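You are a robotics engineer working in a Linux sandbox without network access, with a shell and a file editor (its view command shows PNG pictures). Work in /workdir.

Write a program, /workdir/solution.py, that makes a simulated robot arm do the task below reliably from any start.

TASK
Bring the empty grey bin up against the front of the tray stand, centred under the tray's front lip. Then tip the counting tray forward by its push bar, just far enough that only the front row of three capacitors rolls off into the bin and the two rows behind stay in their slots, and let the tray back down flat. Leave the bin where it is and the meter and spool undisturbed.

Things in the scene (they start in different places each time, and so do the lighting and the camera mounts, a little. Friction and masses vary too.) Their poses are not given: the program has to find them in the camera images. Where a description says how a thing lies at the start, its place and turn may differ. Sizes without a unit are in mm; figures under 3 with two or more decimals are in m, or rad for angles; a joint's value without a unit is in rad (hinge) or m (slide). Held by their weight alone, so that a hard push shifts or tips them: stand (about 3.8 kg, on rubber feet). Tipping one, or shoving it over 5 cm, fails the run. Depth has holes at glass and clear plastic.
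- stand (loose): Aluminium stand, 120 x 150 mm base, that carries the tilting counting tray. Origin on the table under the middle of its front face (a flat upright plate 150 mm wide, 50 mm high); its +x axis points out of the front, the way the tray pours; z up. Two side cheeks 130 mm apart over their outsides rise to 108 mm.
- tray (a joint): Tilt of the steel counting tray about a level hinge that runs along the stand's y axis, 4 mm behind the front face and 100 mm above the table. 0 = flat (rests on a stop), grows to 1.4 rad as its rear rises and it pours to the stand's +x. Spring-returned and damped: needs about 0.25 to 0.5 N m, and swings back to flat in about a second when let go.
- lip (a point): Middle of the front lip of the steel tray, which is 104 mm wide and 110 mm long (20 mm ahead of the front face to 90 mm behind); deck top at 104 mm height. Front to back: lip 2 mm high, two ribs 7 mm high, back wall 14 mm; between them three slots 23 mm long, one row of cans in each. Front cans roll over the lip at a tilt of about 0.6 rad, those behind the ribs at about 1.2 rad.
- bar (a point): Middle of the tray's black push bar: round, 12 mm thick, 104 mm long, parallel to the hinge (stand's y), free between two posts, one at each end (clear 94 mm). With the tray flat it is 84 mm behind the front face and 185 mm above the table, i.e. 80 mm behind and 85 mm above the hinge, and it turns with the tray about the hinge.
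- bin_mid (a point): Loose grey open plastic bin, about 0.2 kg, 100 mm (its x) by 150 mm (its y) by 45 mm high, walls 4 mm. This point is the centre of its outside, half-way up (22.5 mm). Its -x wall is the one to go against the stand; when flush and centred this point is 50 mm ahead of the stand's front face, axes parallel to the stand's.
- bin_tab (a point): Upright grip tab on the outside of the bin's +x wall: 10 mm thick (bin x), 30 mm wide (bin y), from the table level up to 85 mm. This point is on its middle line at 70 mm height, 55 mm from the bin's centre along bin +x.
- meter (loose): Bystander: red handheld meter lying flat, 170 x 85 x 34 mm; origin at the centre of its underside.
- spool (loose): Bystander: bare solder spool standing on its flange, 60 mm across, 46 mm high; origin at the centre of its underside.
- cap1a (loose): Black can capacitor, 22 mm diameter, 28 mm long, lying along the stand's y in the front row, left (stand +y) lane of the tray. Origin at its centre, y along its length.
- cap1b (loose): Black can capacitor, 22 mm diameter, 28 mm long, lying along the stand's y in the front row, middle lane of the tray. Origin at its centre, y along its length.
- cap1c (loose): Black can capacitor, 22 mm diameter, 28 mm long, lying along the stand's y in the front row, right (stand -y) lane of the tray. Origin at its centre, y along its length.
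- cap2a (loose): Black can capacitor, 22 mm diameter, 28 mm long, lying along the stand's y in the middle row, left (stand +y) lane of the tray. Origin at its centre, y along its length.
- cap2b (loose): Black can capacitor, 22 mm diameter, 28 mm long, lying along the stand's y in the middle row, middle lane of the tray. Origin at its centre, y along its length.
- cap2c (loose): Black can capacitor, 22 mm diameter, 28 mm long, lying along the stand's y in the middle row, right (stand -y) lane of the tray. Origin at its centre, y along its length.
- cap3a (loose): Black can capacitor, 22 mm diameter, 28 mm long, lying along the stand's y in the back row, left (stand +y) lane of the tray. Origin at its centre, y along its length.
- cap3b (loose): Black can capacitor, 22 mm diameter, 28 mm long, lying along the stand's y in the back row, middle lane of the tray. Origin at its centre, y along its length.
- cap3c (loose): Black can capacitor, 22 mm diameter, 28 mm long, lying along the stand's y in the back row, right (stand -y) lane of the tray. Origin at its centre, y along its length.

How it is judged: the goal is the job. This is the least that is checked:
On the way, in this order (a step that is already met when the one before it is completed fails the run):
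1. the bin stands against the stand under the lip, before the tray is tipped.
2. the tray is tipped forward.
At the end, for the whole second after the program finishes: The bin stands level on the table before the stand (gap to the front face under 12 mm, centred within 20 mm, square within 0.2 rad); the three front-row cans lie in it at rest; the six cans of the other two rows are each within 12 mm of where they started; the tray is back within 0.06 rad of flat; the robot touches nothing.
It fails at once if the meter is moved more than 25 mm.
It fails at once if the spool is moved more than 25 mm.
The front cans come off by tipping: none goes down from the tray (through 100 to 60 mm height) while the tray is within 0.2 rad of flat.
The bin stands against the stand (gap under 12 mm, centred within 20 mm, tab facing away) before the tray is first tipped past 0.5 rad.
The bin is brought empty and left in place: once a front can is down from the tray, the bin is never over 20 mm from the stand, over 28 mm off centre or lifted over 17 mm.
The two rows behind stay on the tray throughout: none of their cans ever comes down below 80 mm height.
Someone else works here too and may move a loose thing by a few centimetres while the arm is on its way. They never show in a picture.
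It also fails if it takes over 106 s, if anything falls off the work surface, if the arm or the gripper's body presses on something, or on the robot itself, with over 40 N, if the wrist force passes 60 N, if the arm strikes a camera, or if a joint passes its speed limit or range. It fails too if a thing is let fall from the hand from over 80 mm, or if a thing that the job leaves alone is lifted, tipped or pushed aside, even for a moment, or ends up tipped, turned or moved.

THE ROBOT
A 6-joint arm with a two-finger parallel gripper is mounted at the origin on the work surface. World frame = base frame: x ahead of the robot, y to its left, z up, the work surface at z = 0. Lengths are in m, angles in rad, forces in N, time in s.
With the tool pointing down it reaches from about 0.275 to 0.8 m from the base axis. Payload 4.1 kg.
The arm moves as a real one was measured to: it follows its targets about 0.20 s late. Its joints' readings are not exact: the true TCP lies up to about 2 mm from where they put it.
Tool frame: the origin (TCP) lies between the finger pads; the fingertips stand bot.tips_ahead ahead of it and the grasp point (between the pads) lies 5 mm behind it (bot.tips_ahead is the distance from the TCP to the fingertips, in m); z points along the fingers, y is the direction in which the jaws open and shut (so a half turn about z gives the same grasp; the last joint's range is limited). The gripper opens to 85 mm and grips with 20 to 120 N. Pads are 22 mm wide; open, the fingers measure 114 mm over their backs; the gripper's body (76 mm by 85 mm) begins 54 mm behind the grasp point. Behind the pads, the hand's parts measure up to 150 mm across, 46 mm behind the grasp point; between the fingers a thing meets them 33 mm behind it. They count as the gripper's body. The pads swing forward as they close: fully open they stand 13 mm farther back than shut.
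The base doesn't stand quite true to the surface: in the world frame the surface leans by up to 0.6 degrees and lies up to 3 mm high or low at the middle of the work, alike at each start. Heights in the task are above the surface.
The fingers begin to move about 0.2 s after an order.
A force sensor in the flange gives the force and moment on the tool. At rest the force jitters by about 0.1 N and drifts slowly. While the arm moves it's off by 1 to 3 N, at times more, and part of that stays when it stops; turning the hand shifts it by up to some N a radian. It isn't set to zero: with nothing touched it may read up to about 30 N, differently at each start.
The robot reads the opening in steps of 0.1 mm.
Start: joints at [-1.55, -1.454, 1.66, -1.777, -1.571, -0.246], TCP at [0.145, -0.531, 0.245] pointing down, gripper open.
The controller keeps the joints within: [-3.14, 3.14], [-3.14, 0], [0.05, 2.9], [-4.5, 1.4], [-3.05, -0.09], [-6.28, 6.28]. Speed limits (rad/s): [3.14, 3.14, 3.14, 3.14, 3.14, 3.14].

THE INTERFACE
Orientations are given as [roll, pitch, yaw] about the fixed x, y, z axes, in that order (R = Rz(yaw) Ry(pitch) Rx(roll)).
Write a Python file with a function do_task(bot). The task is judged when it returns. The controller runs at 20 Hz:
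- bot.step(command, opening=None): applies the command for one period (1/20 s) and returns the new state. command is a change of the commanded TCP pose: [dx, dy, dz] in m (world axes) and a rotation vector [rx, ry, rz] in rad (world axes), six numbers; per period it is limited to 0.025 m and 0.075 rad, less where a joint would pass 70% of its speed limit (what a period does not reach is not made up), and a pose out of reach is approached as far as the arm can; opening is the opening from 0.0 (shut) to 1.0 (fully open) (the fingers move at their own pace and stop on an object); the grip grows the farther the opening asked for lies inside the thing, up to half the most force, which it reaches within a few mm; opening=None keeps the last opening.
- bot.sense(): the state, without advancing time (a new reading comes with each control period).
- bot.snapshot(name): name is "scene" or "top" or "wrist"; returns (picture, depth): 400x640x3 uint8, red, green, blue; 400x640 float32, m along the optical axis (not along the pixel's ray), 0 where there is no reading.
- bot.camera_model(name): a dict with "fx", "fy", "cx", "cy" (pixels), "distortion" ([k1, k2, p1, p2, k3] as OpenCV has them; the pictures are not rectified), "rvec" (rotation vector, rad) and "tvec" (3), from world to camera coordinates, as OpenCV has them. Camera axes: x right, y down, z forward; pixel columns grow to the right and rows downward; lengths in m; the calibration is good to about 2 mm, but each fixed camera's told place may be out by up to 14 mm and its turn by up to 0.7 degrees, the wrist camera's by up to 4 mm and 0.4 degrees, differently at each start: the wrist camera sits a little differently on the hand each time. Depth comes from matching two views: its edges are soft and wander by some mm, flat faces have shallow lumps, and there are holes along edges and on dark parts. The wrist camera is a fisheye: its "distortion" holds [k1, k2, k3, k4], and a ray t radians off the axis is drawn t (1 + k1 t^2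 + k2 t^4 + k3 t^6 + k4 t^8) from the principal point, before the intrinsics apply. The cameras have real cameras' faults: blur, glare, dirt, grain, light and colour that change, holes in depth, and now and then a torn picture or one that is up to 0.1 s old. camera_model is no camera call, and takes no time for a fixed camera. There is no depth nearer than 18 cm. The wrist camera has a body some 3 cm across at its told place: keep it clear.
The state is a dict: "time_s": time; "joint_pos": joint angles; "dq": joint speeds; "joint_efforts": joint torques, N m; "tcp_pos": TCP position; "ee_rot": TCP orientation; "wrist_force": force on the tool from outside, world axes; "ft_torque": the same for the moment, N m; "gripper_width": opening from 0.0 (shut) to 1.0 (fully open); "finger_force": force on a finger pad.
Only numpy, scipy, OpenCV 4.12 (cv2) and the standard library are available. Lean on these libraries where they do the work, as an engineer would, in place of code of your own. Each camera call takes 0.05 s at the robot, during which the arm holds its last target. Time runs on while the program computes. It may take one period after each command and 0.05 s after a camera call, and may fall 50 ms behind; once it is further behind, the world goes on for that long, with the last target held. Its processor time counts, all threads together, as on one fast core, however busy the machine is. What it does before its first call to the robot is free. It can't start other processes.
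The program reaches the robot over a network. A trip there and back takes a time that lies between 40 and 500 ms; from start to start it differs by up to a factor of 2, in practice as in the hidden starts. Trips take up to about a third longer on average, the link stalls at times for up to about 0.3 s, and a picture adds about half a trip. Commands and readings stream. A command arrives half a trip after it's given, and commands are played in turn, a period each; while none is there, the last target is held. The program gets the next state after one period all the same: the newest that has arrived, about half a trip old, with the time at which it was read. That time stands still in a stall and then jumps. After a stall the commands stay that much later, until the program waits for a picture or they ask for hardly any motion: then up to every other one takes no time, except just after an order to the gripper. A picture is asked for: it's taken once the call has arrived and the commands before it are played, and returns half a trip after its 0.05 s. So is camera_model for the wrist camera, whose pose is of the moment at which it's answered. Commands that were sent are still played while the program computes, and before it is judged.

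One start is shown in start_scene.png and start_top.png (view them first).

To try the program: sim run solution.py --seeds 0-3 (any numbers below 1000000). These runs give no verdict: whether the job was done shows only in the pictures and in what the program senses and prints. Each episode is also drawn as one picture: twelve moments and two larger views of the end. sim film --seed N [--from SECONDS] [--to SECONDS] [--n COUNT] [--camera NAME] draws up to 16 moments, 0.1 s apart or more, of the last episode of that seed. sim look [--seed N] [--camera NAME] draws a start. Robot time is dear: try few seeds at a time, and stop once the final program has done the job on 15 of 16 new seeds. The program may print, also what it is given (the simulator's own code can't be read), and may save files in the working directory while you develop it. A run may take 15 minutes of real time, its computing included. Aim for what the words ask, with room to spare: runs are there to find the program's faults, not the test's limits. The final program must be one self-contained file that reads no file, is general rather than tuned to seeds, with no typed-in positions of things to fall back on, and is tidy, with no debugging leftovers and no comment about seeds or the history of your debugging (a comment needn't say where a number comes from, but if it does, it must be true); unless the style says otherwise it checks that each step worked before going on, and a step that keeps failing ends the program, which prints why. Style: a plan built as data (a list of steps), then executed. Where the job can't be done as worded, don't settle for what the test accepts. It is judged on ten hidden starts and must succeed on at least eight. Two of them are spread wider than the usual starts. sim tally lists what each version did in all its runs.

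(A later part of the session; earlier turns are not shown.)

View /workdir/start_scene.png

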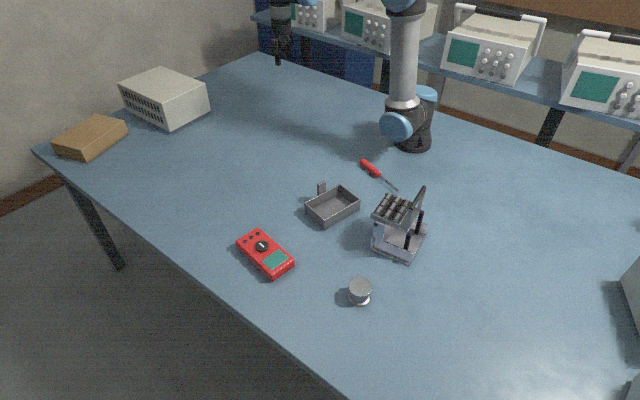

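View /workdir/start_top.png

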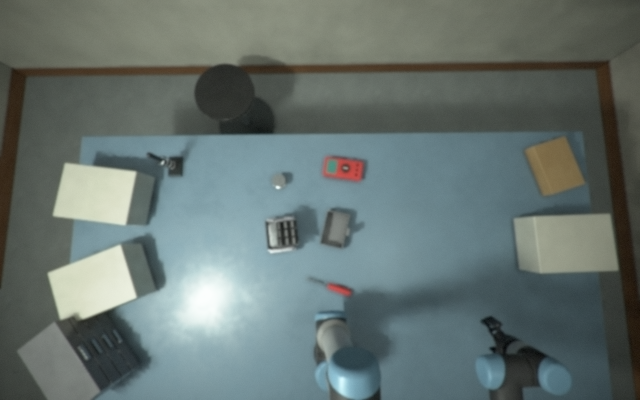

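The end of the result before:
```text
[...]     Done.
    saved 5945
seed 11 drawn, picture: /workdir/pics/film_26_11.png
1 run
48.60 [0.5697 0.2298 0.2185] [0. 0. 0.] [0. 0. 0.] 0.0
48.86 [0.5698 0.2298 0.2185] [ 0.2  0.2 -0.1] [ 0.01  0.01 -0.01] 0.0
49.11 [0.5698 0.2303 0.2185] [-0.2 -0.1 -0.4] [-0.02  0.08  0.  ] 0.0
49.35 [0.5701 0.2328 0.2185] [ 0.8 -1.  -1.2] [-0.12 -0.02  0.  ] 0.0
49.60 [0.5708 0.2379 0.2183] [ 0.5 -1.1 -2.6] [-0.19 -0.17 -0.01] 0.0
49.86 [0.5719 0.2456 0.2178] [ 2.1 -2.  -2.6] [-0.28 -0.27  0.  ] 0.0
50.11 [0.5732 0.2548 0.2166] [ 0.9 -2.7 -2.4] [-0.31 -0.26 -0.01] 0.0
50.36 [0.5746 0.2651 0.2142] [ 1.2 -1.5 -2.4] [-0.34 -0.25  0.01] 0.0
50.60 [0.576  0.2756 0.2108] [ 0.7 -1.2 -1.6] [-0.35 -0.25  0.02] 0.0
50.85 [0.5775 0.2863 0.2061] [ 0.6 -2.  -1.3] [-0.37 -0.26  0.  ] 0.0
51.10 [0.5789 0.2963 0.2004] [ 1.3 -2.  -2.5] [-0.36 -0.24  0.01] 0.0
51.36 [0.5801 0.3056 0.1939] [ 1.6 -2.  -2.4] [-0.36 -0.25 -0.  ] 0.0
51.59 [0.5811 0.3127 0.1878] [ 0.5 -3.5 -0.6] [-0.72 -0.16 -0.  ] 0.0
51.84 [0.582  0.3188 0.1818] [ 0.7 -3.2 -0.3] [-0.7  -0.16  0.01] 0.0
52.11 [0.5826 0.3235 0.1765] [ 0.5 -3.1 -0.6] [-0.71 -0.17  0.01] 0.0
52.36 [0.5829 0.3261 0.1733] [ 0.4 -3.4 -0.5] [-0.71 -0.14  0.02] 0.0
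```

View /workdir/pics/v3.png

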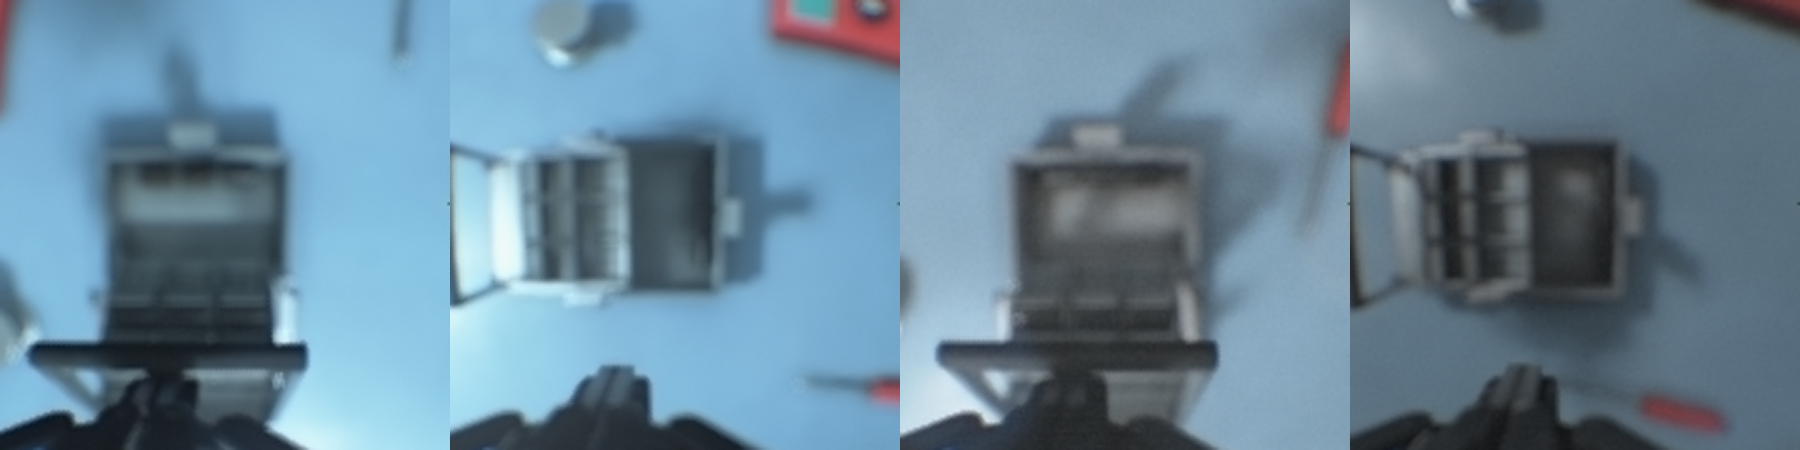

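```bash
cd /workdir; sim run solution.py --seeds 100-107 | grep -v ': ok$'
```

```text
seed 100: ran (56.55 s, 0.63 s of it while the program computed)
  peaks (forces smoothed over 0.04 s; joint_speed as a share of its limit): {'wrist_N': 10.34, 'joint_speed': 0.42}
  printed:
     31.7 s  check docking: gap 2.4 mm, off centre 1.4 mm, skew 0.010 rad
     46.5 s  tip tray: to 0.80 rad, held with 2.8 N
     54.7 s  check result: 3.0 cans in the bin by volume, gap 2.9 mm, off centre 1.5 mm, skew -0.005 rad
    Done.
seed 101: ran (54.4 s, 0.73 s of it while the program computed)
  peaks (forces smoothed over 0.04 s; joint_speed as a share of its limit): {'wrist_N': 8.67, 'joint_speed': 0.44}
  printed:
     30.4 s  check docking: gap 2.3 mm, off centre -0.7 mm, skew 0.003 rad
     44.8 s  tip tray: to 0.80 rad, held with 3.0 N
     52.7 s  check result: 3.1 cans in the bin by volume, gap 2.7 mm, off centre -2.3 mm, skew -0.014 rad
    Done.
seed 102: ran (55.58 s, 0.72 s of it while the program computed)
  peaks (forces smoothed over 0.04 s; joint_speed as a share of its limit): {'wrist_N': 10.91, 'joint_speed': 0.42}
  printed:
     31.2 s  check docking: gap 2.6 mm, off centre -0.1 mm, skew 0.001 rad
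     45.8 s  tip tray: to 0.80 rad, held with 3.2 N
     53.8 s  check result: 3.0 cans in the bin by volume, gap 2.7 mm, off centre 1.1 mm, skew -0.004 rad
    Done.
seed 103: ran (56.4 s, 0.66 s of it while the program computed)
  peaks (forces smoothed over 0.04 s; joint_speed as a share of its limit): {'wrist_N': 6.6, 'joint_speed': 0.46}
  printed:
     32.0 s  check docking: gap 3.2 mm, off centre -1.2 mm, skew -0.008 rad
     46.6 s  tip tray: to 0.80 rad, held with 2.9 N
     54.6 s  check result: 3.0 cans in the bin by volume, gap 2.8 mm, off centre -0.5 mm, skew -0.012 rad
    Done.
seed 104: ran (56.4 s, 0.68 s of it while the program computed)
  peaks (forces smoothed over 0.04 s; joint_speed as a share of its limit): {'wrist_N': 7.49, 'joint_speed': 0.41}
  printed:
     31.4 s  check docking: gap 2.4 mm, off centre 1.3 mm, skew 0.004 rad
     46.4 s  tip tray: to 0.80 rad, held with 2.7 N
     54.5 s  check result: 3.1 cans in the bin by volume, gap 2.4 mm, off centre 0.5 mm, skew -0.001 rad
    Done.
seed 105: ran (61.14 s, 0.63 s of it while the program computed)
  peaks (forces smoothed over 0.04 s; joint_speed as a share of its limit): {'wrist_N': 9.08, 'joint_speed': 0.42}
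  printed:
     35.2 s  check docking: gap 2.7 mm, off centre 0.8 mm, skew 0.008 rad
     50.8 s  tip tray: to 0.80 rad, held with 2.9 N
     59.1 s  check result: 3.0 cans in the bin by volume, gap 3.1 mm, off centre 1.2 mm, skew -0.003 rad
    Done.
seed 106: ran (60.38 s, 0.66 s of it while the program computed)
  peaks (forces smoothed over 0.04 s; joint_speed as a share of its limit): {'wrist_N': 9.85, 'joint_speed': 0.43}
  printed:
     34.4 s  check docking: gap 2.4 mm, off centre 1.2 mm, skew 0.007 rad
     50.0 s  tip tray: to 0.80 rad, held with 2.9 N
     58.4 s  check result: 3.2 cans in the bin by volume, gap 2.6 mm, off centre 1.1 mm, skew 0.008 rad
    Done.
seed 107: ran (57.83 s, 0.73 s of it while the program computed)
  peaks (forces smoothed over 0.04 s; joint_speed as a share of its limit): {'wrist_N': 7.29, 'joint_speed': 0.43}
  printed:
     32.6 s  check docking: gap 2.0 mm, off centre 1.2 mm, skew -0.000 rad
     47.8 s  tip tray: to 0.80 rad, held with 3.2 N
     55.9 s  check result: 3.5 cans in the bin by volume, gap 1.8 mm, off centre -0.8 mm, skew 0.000 rad
    Done.
seed 100 drawn, picture: /workdir/pics/film_34_100.png
seed 101 drawn, picture: /workdir/pics/film_34_101.png
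seed 102 drawn, picture: /workdir/pics/film_34_102.png
seed 103 drawn, picture: /workdir/pics/film_34_103.png
seed 104 drawn, picture: /workdir/pics/film_34_104.png
seed 105 drawn, picture: /workdir/pics/film_34_105.png
seed 106 drawn, picture: /workdir/pics/film_34_106.png
seed 107 drawn, picture: /workdir/pics/film_34_107.png
8 run
```

```bash
cd /workdir; sim run solution.py --seeds 108-115 | grep -v ': ok$'; python3 - <<'E'
import glob,cv2,numpy as np
fs=sorted(glob.glob('pics/film_*_1[01][0-9].png'),key=lambda f:f[-7:]); print(len(fs))
T=[]
for f in fs:
    I=cv2.imread(f)[790:990,170:410]; I=cv2.resize(I,None,fx=2,fy=2,interpolation=2); I=(255*(I/255)**.7).astype('u1'); cv2.putText(I,f[-7:-4],(5,25),0,.9,(0,255,255),2); T.append(I)
cv2.imwrite('pics/ends.png',np.vstack([np.hstack(T[i:i+4]) for i in range(0,16,4)]))
E
```

View /workdir/pics/ends.png

```text
seed 108: ran (55.58 s, 0.65 s of it while the program computed)
  peaks (forces smoothed over 0.04 s; joint_speed as a share of its limit): {'wrist_N': 6.83, 'joint_speed': 0.42}
  printed:
     31.1 s  check docking: gap 2.4 mm, off centre 0.8 mm, skew 0.004 rad
     45.8 s  tip tray: to 0.80 rad, held with 2.6 N
     53.8 s  check result: 3.0 cans in the bin by volume, gap 2.5 mm, off centre 0.5 mm, skew 0.006 rad
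    Done.
seed 109: ran (58.73 s, 0.62 s of it while the program computed)
  peaks (forces smoothed over 0.04 s; joint_speed as a share of its limit): {'wrist_N': 6.46, 'joint_speed': 0.42}
  printed:
     33.9 s  check docking: gap 2.9 mm, off centre -1.0 mm, skew -0.004 rad
     48.8 s  tip tray: to 0.80 rad, held with 2.9 N
     56.9 s  check result: 3.1 cans in the bin by volume, gap 2.6 mm, off centre -0.7 mm, skew -0.005 rad
    Done.
seed 110: ran (57.4 s, 0.63 s of it while the program computed)
  peaks (forces smoothed over 0.04 s; joint_speed as a share of its limit): {'wrist_N': 15.59, 'joint_speed': 0.42}
  printed:
     32.3 s  check docking: gap 2.3 mm, off centre 1.4 mm, skew 0.008 rad
     47.4 s  tip tray: to 0.80 rad, held with 3.1 N
     55.5 s  check result: 3.1 cans in the bin by volume, gap 2.7 mm, off centre 1.4 mm, skew -0.003 rad
    Done.
seed 111: ran (58.74 s, 0.61 s of it while the program computed)
  peaks (forces smoothed over 0.04 s; joint_speed as a share of its limit): {'wrist_N': 10.89, 'joint_speed': 0.45}
  printed:
     33.1 s  check docking: gap 2.1 mm, off centre 1.8 mm, skew 0.012 rad
     48.5 s  tip tray: to 0.80 rad, held with 2.9 N
     56.8 s  check result: 3.0 cans in the bin by volume, gap 1.9 mm, off centre -0.1 mm, skew -0.005 rad
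    Done.
seed 112: ran (58.83 s, 0.59 s of it while the program computed)
  peaks (forces smoothed over 0.04 s; joint_speed as a share of its limit): {'wrist_N': 9.77, 'joint_speed': 0.41}
  printed:
     33.3 s  check docking: gap 2.9 mm, off centre 1.4 mm, skew -0.001 rad
     48.7 s  tip tray: to 0.80 rad, held with 2.7 N
     56.9 s  check result: 3.0 cans in the bin by volume, gap 2.8 mm, off centre 0.9 mm, skew -0.004 rad
    Done.
seed 113: ran (58.24 s, 0.6 s of it while the program computed)
  peaks (forces smoothed over 0.04 s; joint_speed as a share of its limit): {'wrist_N': 9.32, 'joint_speed': 0.45}
  printed:
     32.9 s  check docking: gap 3.2 mm, off centre -1.2 mm, skew -0.002 rad
     48.1 s  tip tray: to 0.80 rad, held with 2.8 N
     56.3 s  check result: 3.3 cans in the bin by volume, gap 3.3 mm, off centre -1.6 mm, skew -0.010 rad
    Done.
seed 114: ran (56.53 s, 0.6 s of it while the program computed)
  peaks (forces smoothed over 0.04 s; joint_speed as a share of its limit): {'wrist_N': 9.2, 'joint_speed': 0.43}
  printed:
     31.7 s  check docking: gap 2.7 mm, off centre 1.8 mm, skew 0.008 rad
     46.6 s  tip tray: to 0.80 rad, held with 3.0 N
     54.7 s  check result: 3.5 cans in the bin by volume, gap 2.5 mm, off centre 1.1 mm, skew 0.004 rad
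    Done.
seed 115: ran (54.41 s, 0.62 s of it while the program computed)
  peaks (forces smoothed over 0.04 s; joint_speed as a share of its limit): {'wrist_N': 6.48, 'joint_speed': 0.43}
  printed:
     30.4 s  check docking: gap 2.2 mm, off centre 2.4 mm, skew 0.005 rad
     44.8 s  tip tray: to 0.80 rad, held with 2.7 N
     52.7 s  check result: 3.3 cans in the bin by volume, gap 2.2 mm, off centre 0.6 mm, skew 0.001 rad
    Done.
seed 108 drawn, picture: /workdir/pics/film_42_108.png
seed 109 drawn, picture: /workdir/pics/film_42_109.png
seed 110 drawn, picture: /workdir/pics/film_42_110.png
seed 111 drawn, picture: /workdir/pics/film_42_111.png
seed 112 drawn, picture: /workdir/pics/film_42_112.png
seed 113 drawn, picture: /workdir/pics/film_42_113.png
seed 114 drawn, picture: /workdir/pics/film_42_114.png
seed 115 drawn, picture: /workdir/pics/film_42_115.png
8 run
16
```

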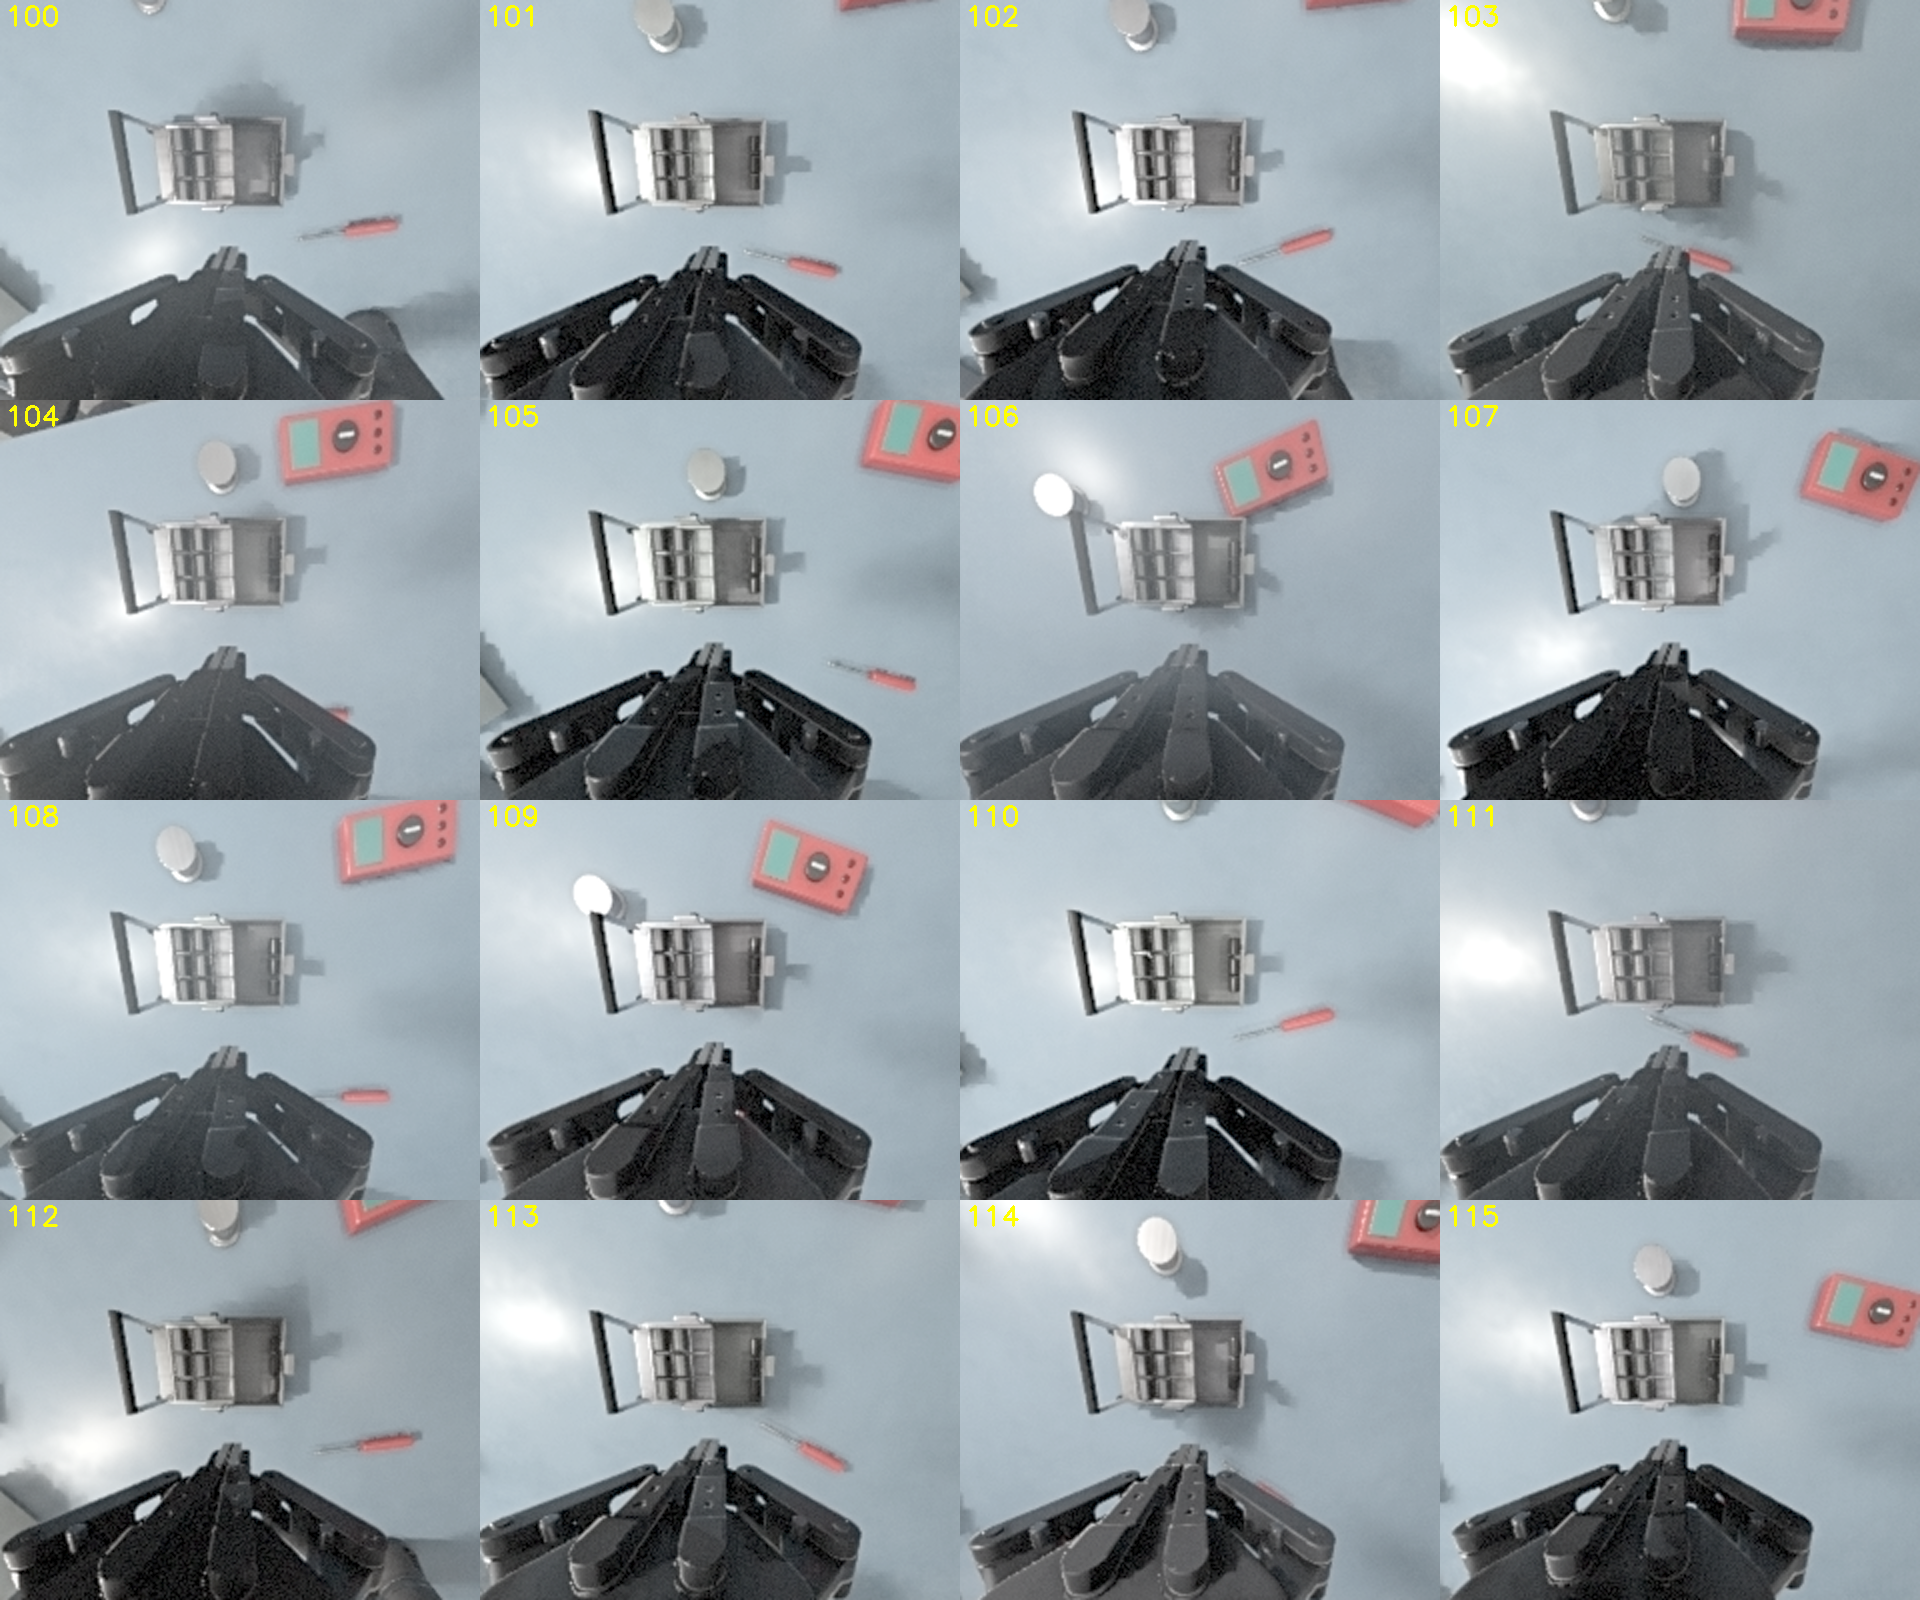

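```bash
cd /workdir; sim film --seed 106 --from 13 --to 30 --n 12 --camera scene; sim film --seed 107 --from 13 --to 30 --n 12 --camera scene; sim tally
```

```text
picture: /workdir/pics/part_1_106.png
picture: /workdir/pics/part_2_107.png
version 1, probe.py: 8 runs, on seeds 0-7; peak wrist force 0 N, highest fall 0 mm, largest shift of a thing to be left alone 0 mm
version 2, probe2.py: 3 runs, on seeds 0-2; peak wrist force 1 N, highest fall 0 mm, largest shift of a thing to be left alone 0 mm
version 3, dbg.py: 2 runs, on seeds 0-1; peak wrist force 22 N, highest fall 53 mm, largest shift of a thing to be left alone 2 mm
version 4, dbg.py: 4 runs, on seeds 1-4; peak wrist force 18 N, highest fall 61 mm, largest shift of a thing to be left alone 2 mm
version 5, inj.py: 1 runs, on seeds 5; peak wrist force 9 N, highest fall 0 mm, largest shift of a thing to be left alone 0 mm
version 6, inj2.py: 1 runs, on seeds 6; peak wrist force 11 N, highest fall 62 mm, largest shift of a thing to be left alone 2 mm
version 7, dbg.py: 1 runs, on seeds 5; peak wrist force 9 N, highest fall 0 mm, largest shift of a thing to be left alone 0 mm
version 8, inj.py: 1 runs, on seeds 5; peak wrist force 8 N, highest fall 56 mm, largest shift of a thing to be left alone 2 mm
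version 9, dbg.py: 4 runs, on seeds 7-10; peak wrist force 11 N, highest fall 63 mm, largest shift of a thing to be left alone 2 mm
version 10, inj.py: 1 runs, on seeds 11; peak wrist force 8 N, highest fall 62 mm, largest shift of a thing to be left alone 2 mm
version 11, solution.py as it stands: 16 runs, on seeds 100-115; peak wrist force 16 N, highest fall 67 mm, largest shift of a thing to be left alone 2 mm
```

View /workdir/pics/part_1_106.png

View /workdir/pics/part_2_107.png

```bash
cd /workdir; sed -n '/^class Job:/,$p' solution.py
```

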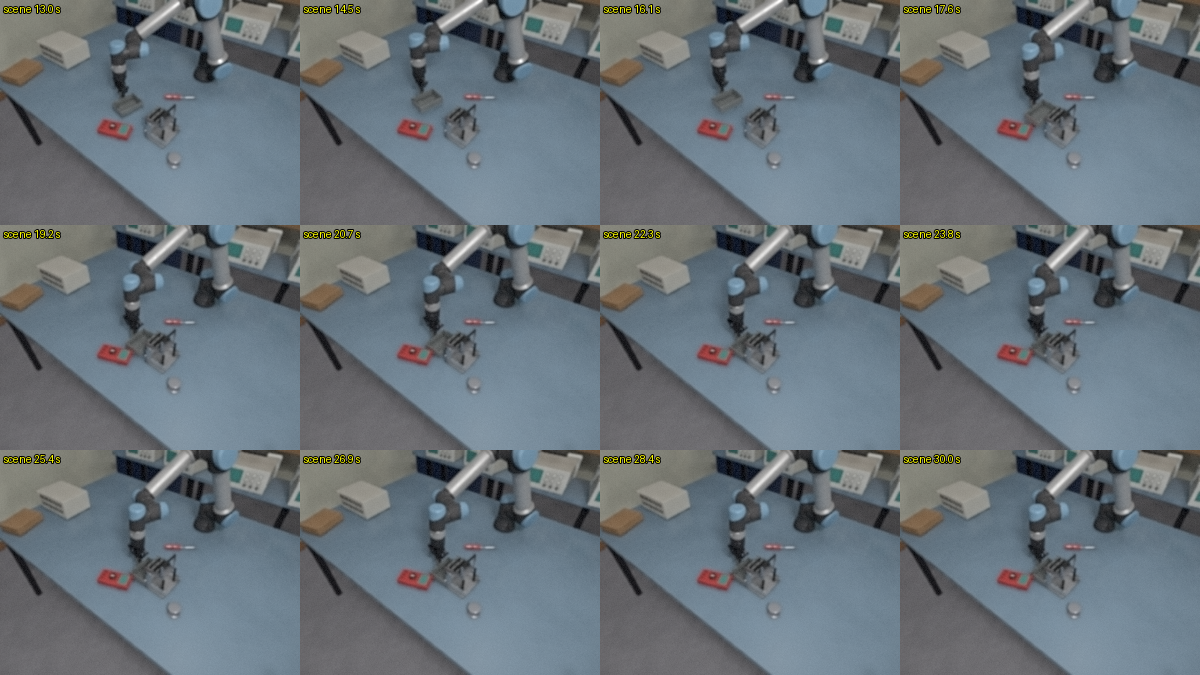

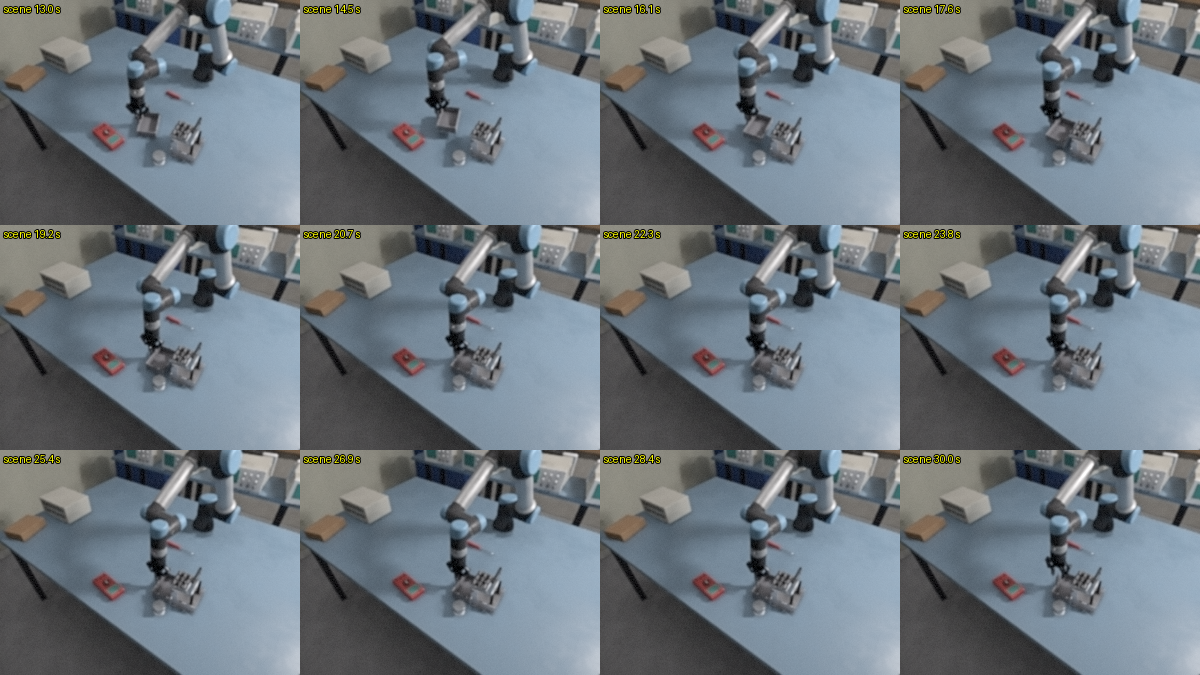

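```text
class Job:
    """What is known about the scene, and the steps that change it."""

    def __init__(self, bot):
        self.arm = Arm(bot)
        self.cameras = Cameras(self.arm)
        self.stand = self.bin = None
        self.stand_in_scene = None      # the stand as the scene camera last saw it
        self.table_z = 0.0
        self.grip_z = None
        self.grip_turn = None           # tool yaw minus bin yaw while the tab is held
        self.empty_reading = 0.0        # what cans_in_bin makes of the empty bin's blurred walls
        self.view_shift = 0.0
        self.pours = 0
        self.result = None              # tray tilt, filled slots, cans in the bin

    # Shared moves and looks

    def across(self, pose):
        """The tool yaw that sets the jaws along the pose's x, camera away from the base."""
        return wrap(pose[2] + np.pi / 2, np.pi)

    def go_to_view(self):
        """Put the wrist camera over the bin's place at the stand."""
        spot, yaw = to_world(self.stand, [0.06, self.view_shift, 0]), self.across(self.stand)
        self.arm.rise(TRAVEL_Z)
        self.arm.move(self.cameras.tool_position(spot, yaw), yaw, speed=0.4)

    def look_at_both(self):
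        points, self.table_z = self.cameras.points("wrist", self.stand[:2])
        self.stand = locate(STAND, points, self.stand)
        self.bin = locate(BIN, without_stand(points, self.stand), self.bin)
        return points

    def look_at_bin(self):
        points, table_z = self.cameras.points("wrist", self.bin[:2])
        self.grip_z = table_z + GRIP_Z
        return locate(BIN, without_stand(points, self.stand), self.bin)

    def stand_from_scene(self):
        return locate(STAND, self.cameras.points("scene", self.stand[:2])[0], self.stand)

    def stand_was_moved(self):
        """Watch the stand when the wrist camera is too near, and follow it if it has moved."""
        for _ in range(2):
            seen = repeated(self.stand_from_scene)
            if not shifted(seen, self.stand_in_scene):
                return False
        self.stand = self.stand + seen - self.stand_in_scene
        self.stand_in_scene = seen
        return True

    def tab_at(self, gap, lift):
        """Tool position and yaw that hold the bin square, gap ahead of the front face."""
        pos = to_world(self.stand, [gap + BIN_HALF_DEPTH + TAB_X, 0, self.grip_z + lift])
        return pos, self.arm.yaw + wrap(self.stand[2] + self.grip_turn - self.arm.yaw)

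    def behind_bar(self, tilt, peak=CLEAR_TILT):
        """Tool position that puts the side of the shut fingers on the bar at this tilt.

        The bar turns against the grippy pads, and jams if it has to slide up them. So the fingers
        climb by as much as the bar rolls, at first by a little more, and keep what they have
        climbed on the way back from the peak tilt.
        """
        bar = HINGE + tray_turn(tilt) @ (BAR - HINGE)
        peak = max(tilt, peak)
        climb = BAR_RADIUS * peak + 0.010 * min(peak, 0.6)
        up = self.table_z + self.arm.bot.tips_ahead - BAR_DEPTH + climb
        return to_world(self.stand, bar + [-BAR_RADIUS - FINGER_HALF_WIDTH, 0, up])

    def bar_arc(self, start, end, speed):
        return [(self.behind_bar(start + s * (end - start), peak=start), self.arm.yaw)
                for s in eased(0.3 + abs(end - start) / speed)]

    def holding_tab(self):
        return abs(self.arm.opening - TAB_THICKNESS) < 0.004

    def require_docked(self, gap_limit, centre_limit, skew_limit):
        gap, offset, skew = docking_error(self.stand, self.bin)
        report = f"gap {gap * 1e3:.1f} mm, off centre {offset * 1e3:.1f} mm, skew {skew:.3f} rad"
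        if abs(gap) > gap_limit or abs(offset) > centre_limit or abs(skew) > skew_limit:
            raise (JobLost if self.pours else StepFailed)("the bin is out of place: " + report)
        return report

    # Steps

    def survey(self):
        def find(camera):
            points, _ = self.cameras.points(camera, WORK_CENTRE)
            yaws = np.linspace(-np.pi, np.pi, 48, endpoint=False)
            self.stand = search(STAND, points, WORK_CENTRE, WORK_HALF, yaws)
            self.bin = search(BIN, without_stand(points, self.stand), WORK_CENTRE, WORK_HALF, yaws)

        try:
            find("top")
        except StepFailed:
            find("scene")

    def measure(self):
        self.arm.set_opening(GRIP_OPENING)
        self.go_to_view()
        repeated(self.look_at_both)
        self.stand_in_scene = repeated(self.stand_from_scene)

    def hover_over_tab(self):
        for _ in range(3):
            self.arm.move(to_world(self.bin, [TAB_X, 0, HOVER_Z]), self.across(self.bin), speed=0.25)
            before, self.bin = self.bin, repeated(self.look_at_bin)
            if not shifted(before, self.bin):
                return
        raise StepFailed("the bin does not stay in one place")

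    def grip_tab(self):
        self.arm.move(to_world(self.bin, [TAB_X, 0, self.grip_z]), self.across(self.bin),
                      speed=0.07, limit=8.0)
        self.arm.set_opening(0.0)
        require(self.arm.await_opening(TAB_THICKNESS - 0.004, TAB_THICKNESS + 0.004),
                f"the fingers closed to {self.arm.opening * 1e3:.1f} mm, not on the tab")
        self.grip_turn = self.arm.yaw - self.bin[2]

    def carry_bin(self):
        self.arm.rise(self.grip_z + CARRY_LIFT, speed=0.1)
        self.stand_was_moved()
        for _ in range(3):
            self.arm.move(*self.tab_at(STANDOFF, CARRY_LIFT), speed=0.12, limit=10.0)
            self.arm.move(*self.tab_at(STANDOFF, SLIDE_LIFT), speed=0.06, limit=10.0)
            require(self.holding_tab(), "the tab slipped from the fingers")
            if not self.stand_was_moved():
                return
        raise StepFailed("the stand does not stay in one place")

    def dock_bin(self):
        self.arm.move(*self.tab_at(0.007, SLIDE_LIFT), speed=0.04, limit=8.0)
        inward = turn(self.stand[2]) @ [-1, 0, 0]
        require(self.arm.touch(inward, reach=0.016, speed=0.002, threshold=3.0),
                "the bin did not meet the stand")

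    def set_bin_down(self):
        require(self.arm.touch(np.array([0, 0, -1.0]), reach=SLIDE_LIFT + 0.004, speed=0.0012,
                               threshold=2.5), "the bin did not meet the table")
        self.arm.set_opening(GRIP_OPENING)
        require(self.arm.await_opening(GRIP_OPENING - 0.005, FULL_OPENING), "the fingers stay shut")
        self.bin = np.r_[to_world(self.stand, [BIN_HALF_DEPTH, 0, 0])[:2], self.stand[2]]

    def inspect_bin(self):
        self.go_to_view()
        reading = repeated(lambda: cans_in_bin(self.look_at_both(), self.bin))
        if not self.pours:
            self.empty_reading = reading
        self.stand_in_scene = repeated(self.stand_from_scene)

    def check_docking(self):
        return self.require_docked(0.006, 0.010, 0.08)

    def reach_behind_bar(self):
        self.arm.set_opening(0.0)
        start = self.behind_bar(CLEAR_TILT)
        self.arm.move([*start[:2], TRAVEL_Z], self.arm.yaw + wrap(self.stand[2] - self.arm.yaw))
        require(self.arm.await_opening(-0.001, 0.004), "the fingers did not shut")
        # The hand has turned since the last look, and the camera's mounting error with it.
        require(not shifted(repeated(self.look_at_bin), self.bin, 2 * MOVED),
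                "the bin has been moved")
        require(not self.stand_was_moved(), "the stand has been moved")
        self.arm.move(start, speed=0.08, limit=8.0)

    def tip_tray(self):
        tilt = TILTS[self.pours]
        self.arm.tare()
        arc = self.bar_arc(CLEAR_TILT, tilt, TIP_SPEED)
        blocked = self.arm.follow(arc, lambda f: np.linalg.norm(f) > 12.0)
        self.pours += 1
        require(not blocked, "the tray is too hard to push")
        self.arm.wait(1.0)
        push = -self.arm.force @ turn(self.stand[2])[:, 0]
        return f"to {tilt:.2f} rad, held with {push:.1f} N"

    def lower_tray(self):
        """Go back along the bar's arc from wherever the fingers are, and let go of it."""
        tilts = np.linspace(CLEAR_TILT, TILTS[-1], 200)
        tilt = min(tilts, key=lambda t: np.linalg.norm(self.behind_bar(t) - self.arm.pos))
        self.arm.follow(self.bar_arc(tilt, CLEAR_TILT, LOWER_SPEED))
        require(np.linalg.norm(self.arm.force) < 5.0, "the fingers are not free of the bar")

    def inspect_result(self):
        def count():
            points = self.look_at_both()
            return (tray_tilt(points, self.stand), filled_slots(points, self.stand),
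                    cans_in_bin(points, self.bin) - self.empty_reading)

        self.go_to_view()
        self.result = repeated(count)

    def check_result(self):
        tilt, slots, in_bin = self.result
        if not slots[1:].all():
            raise JobLost("a can of the rows behind has left its slot")
        if slots[0].any() and self.pours == len(TILTS):
            raise JobLost("the front row does not empty at any safe tilt")
        require(not slots[0].any(), f"{slots[0].sum()} of the front cans stayed on the tray")
        if abs(tilt) > 0.05:
            raise JobLost(f"the tray stays tilted by {tilt:.2f} rad")
        if in_bin < 2.5:
            raise JobLost(f"the bin holds only {in_bin:.1f} cans by volume")
        return f"{in_bin:.1f} cans in the bin by volume, " + self.require_docked(0.010, 0.018, 0.15)

    # Ways of backing off after a failed step

    def stay(self):
        self.arm.wait(0.2)

    def withdraw(self):
        self.arm.rise(TRAVEL_Z)

    def change_view(self):
        self.view_shift = -0.025 if self.view_shift > 0 else 0.025
        self.withdraw()

    def let_go(self):
        """Put the bin down if it is held, and rise clear of it."""
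        if self.holding_tab():
            drop = self.arm.pos[2] - self.grip_z - 0.002
            if drop > 0.002:
                self.arm.touch(np.array([0, 0, -1.0]), reach=drop, speed=0.01, threshold=5.0)
            tab = np.r_[self.arm.pos[:2], self.arm.yaw - self.grip_turn]
            self.bin = np.r_[to_world(tab, [-TAB_X, 0, 0])[:2], tab[2]]
        self.arm.set_opening(GRIP_OPENING)
        self.arm.await_opening(GRIP_OPENING - 0.005, FULL_OPENING)
        self.withdraw()


Step = namedtuple("Step", "name action back_off resume_at")

PLAN = [
    Step("survey", Job.survey, Job.stay, "survey"),
    Step("measure", Job.measure, Job.change_view, "survey"),
    Step("hover over tab", Job.hover_over_tab, Job.withdraw, "measure"),
    Step("grip tab", Job.grip_tab, Job.let_go, "measure"),
    Step("carry bin", Job.carry_bin, Job.let_go, "measure"),
    Step("dock bin", Job.dock_bin, Job.let_go, "measure"),
    Step("set bin down", Job.set_bin_down, Job.let_go, "inspect bin"),
    Step("inspect bin", Job.inspect_bin, Job.change_view, "inspect bin"),
    Step("check docking", Job.check_docking, Job.let_go, "hover over tab"),
    Step("reach behind bar", Job.reach_behind_bar, Job.withdraw, "inspect bin"),
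    Step("tip tray", Job.tip_tray, Job.lower_tray, "inspect result"),
    Step("lower tray", Job.lower_tray, Job.withdraw, "inspect result"),
    Step("inspect result", Job.inspect_result, Job.change_view, "inspect result"),
    Step("check result", Job.check_result, Job.stay, "reach behind bar"),
]


def execute(job, plan):
    names = [step.name for step in plan]
    failures = Counter()
    index = 0
    while index < len(plan):
        step = plan[index]
        try:
            note = step.action(job)
        except StepFailed as reason:
            print(f"{job.arm.state['time_s']:5.1f} s  {step.name} failed: {reason}")
            step.back_off(job)
            failures[step.name] += 1
            if failures[step.name] >= MAX_FAILURES:
                raise JobLost(f"'{step.name}' keeps failing: {reason}")
            if job.arm.state["time_s"] > LAST_RETRY_TIME:
                raise JobLost(f"no time is left to try '{step.name}' again")
            index = names.index(step.resume_at)
        else:
            print(f"{job.arm.state['time_s']:5.1f} s  {step.name}: {note or 'ok'}")
            index += 1


def do_task(bot):
    try:
        execute(Job(bot), PLAN)
    except (JobLost, StepFailed) as reason:
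        print(f"Stopped: {reason}")
    else:
        print("Done.")
```

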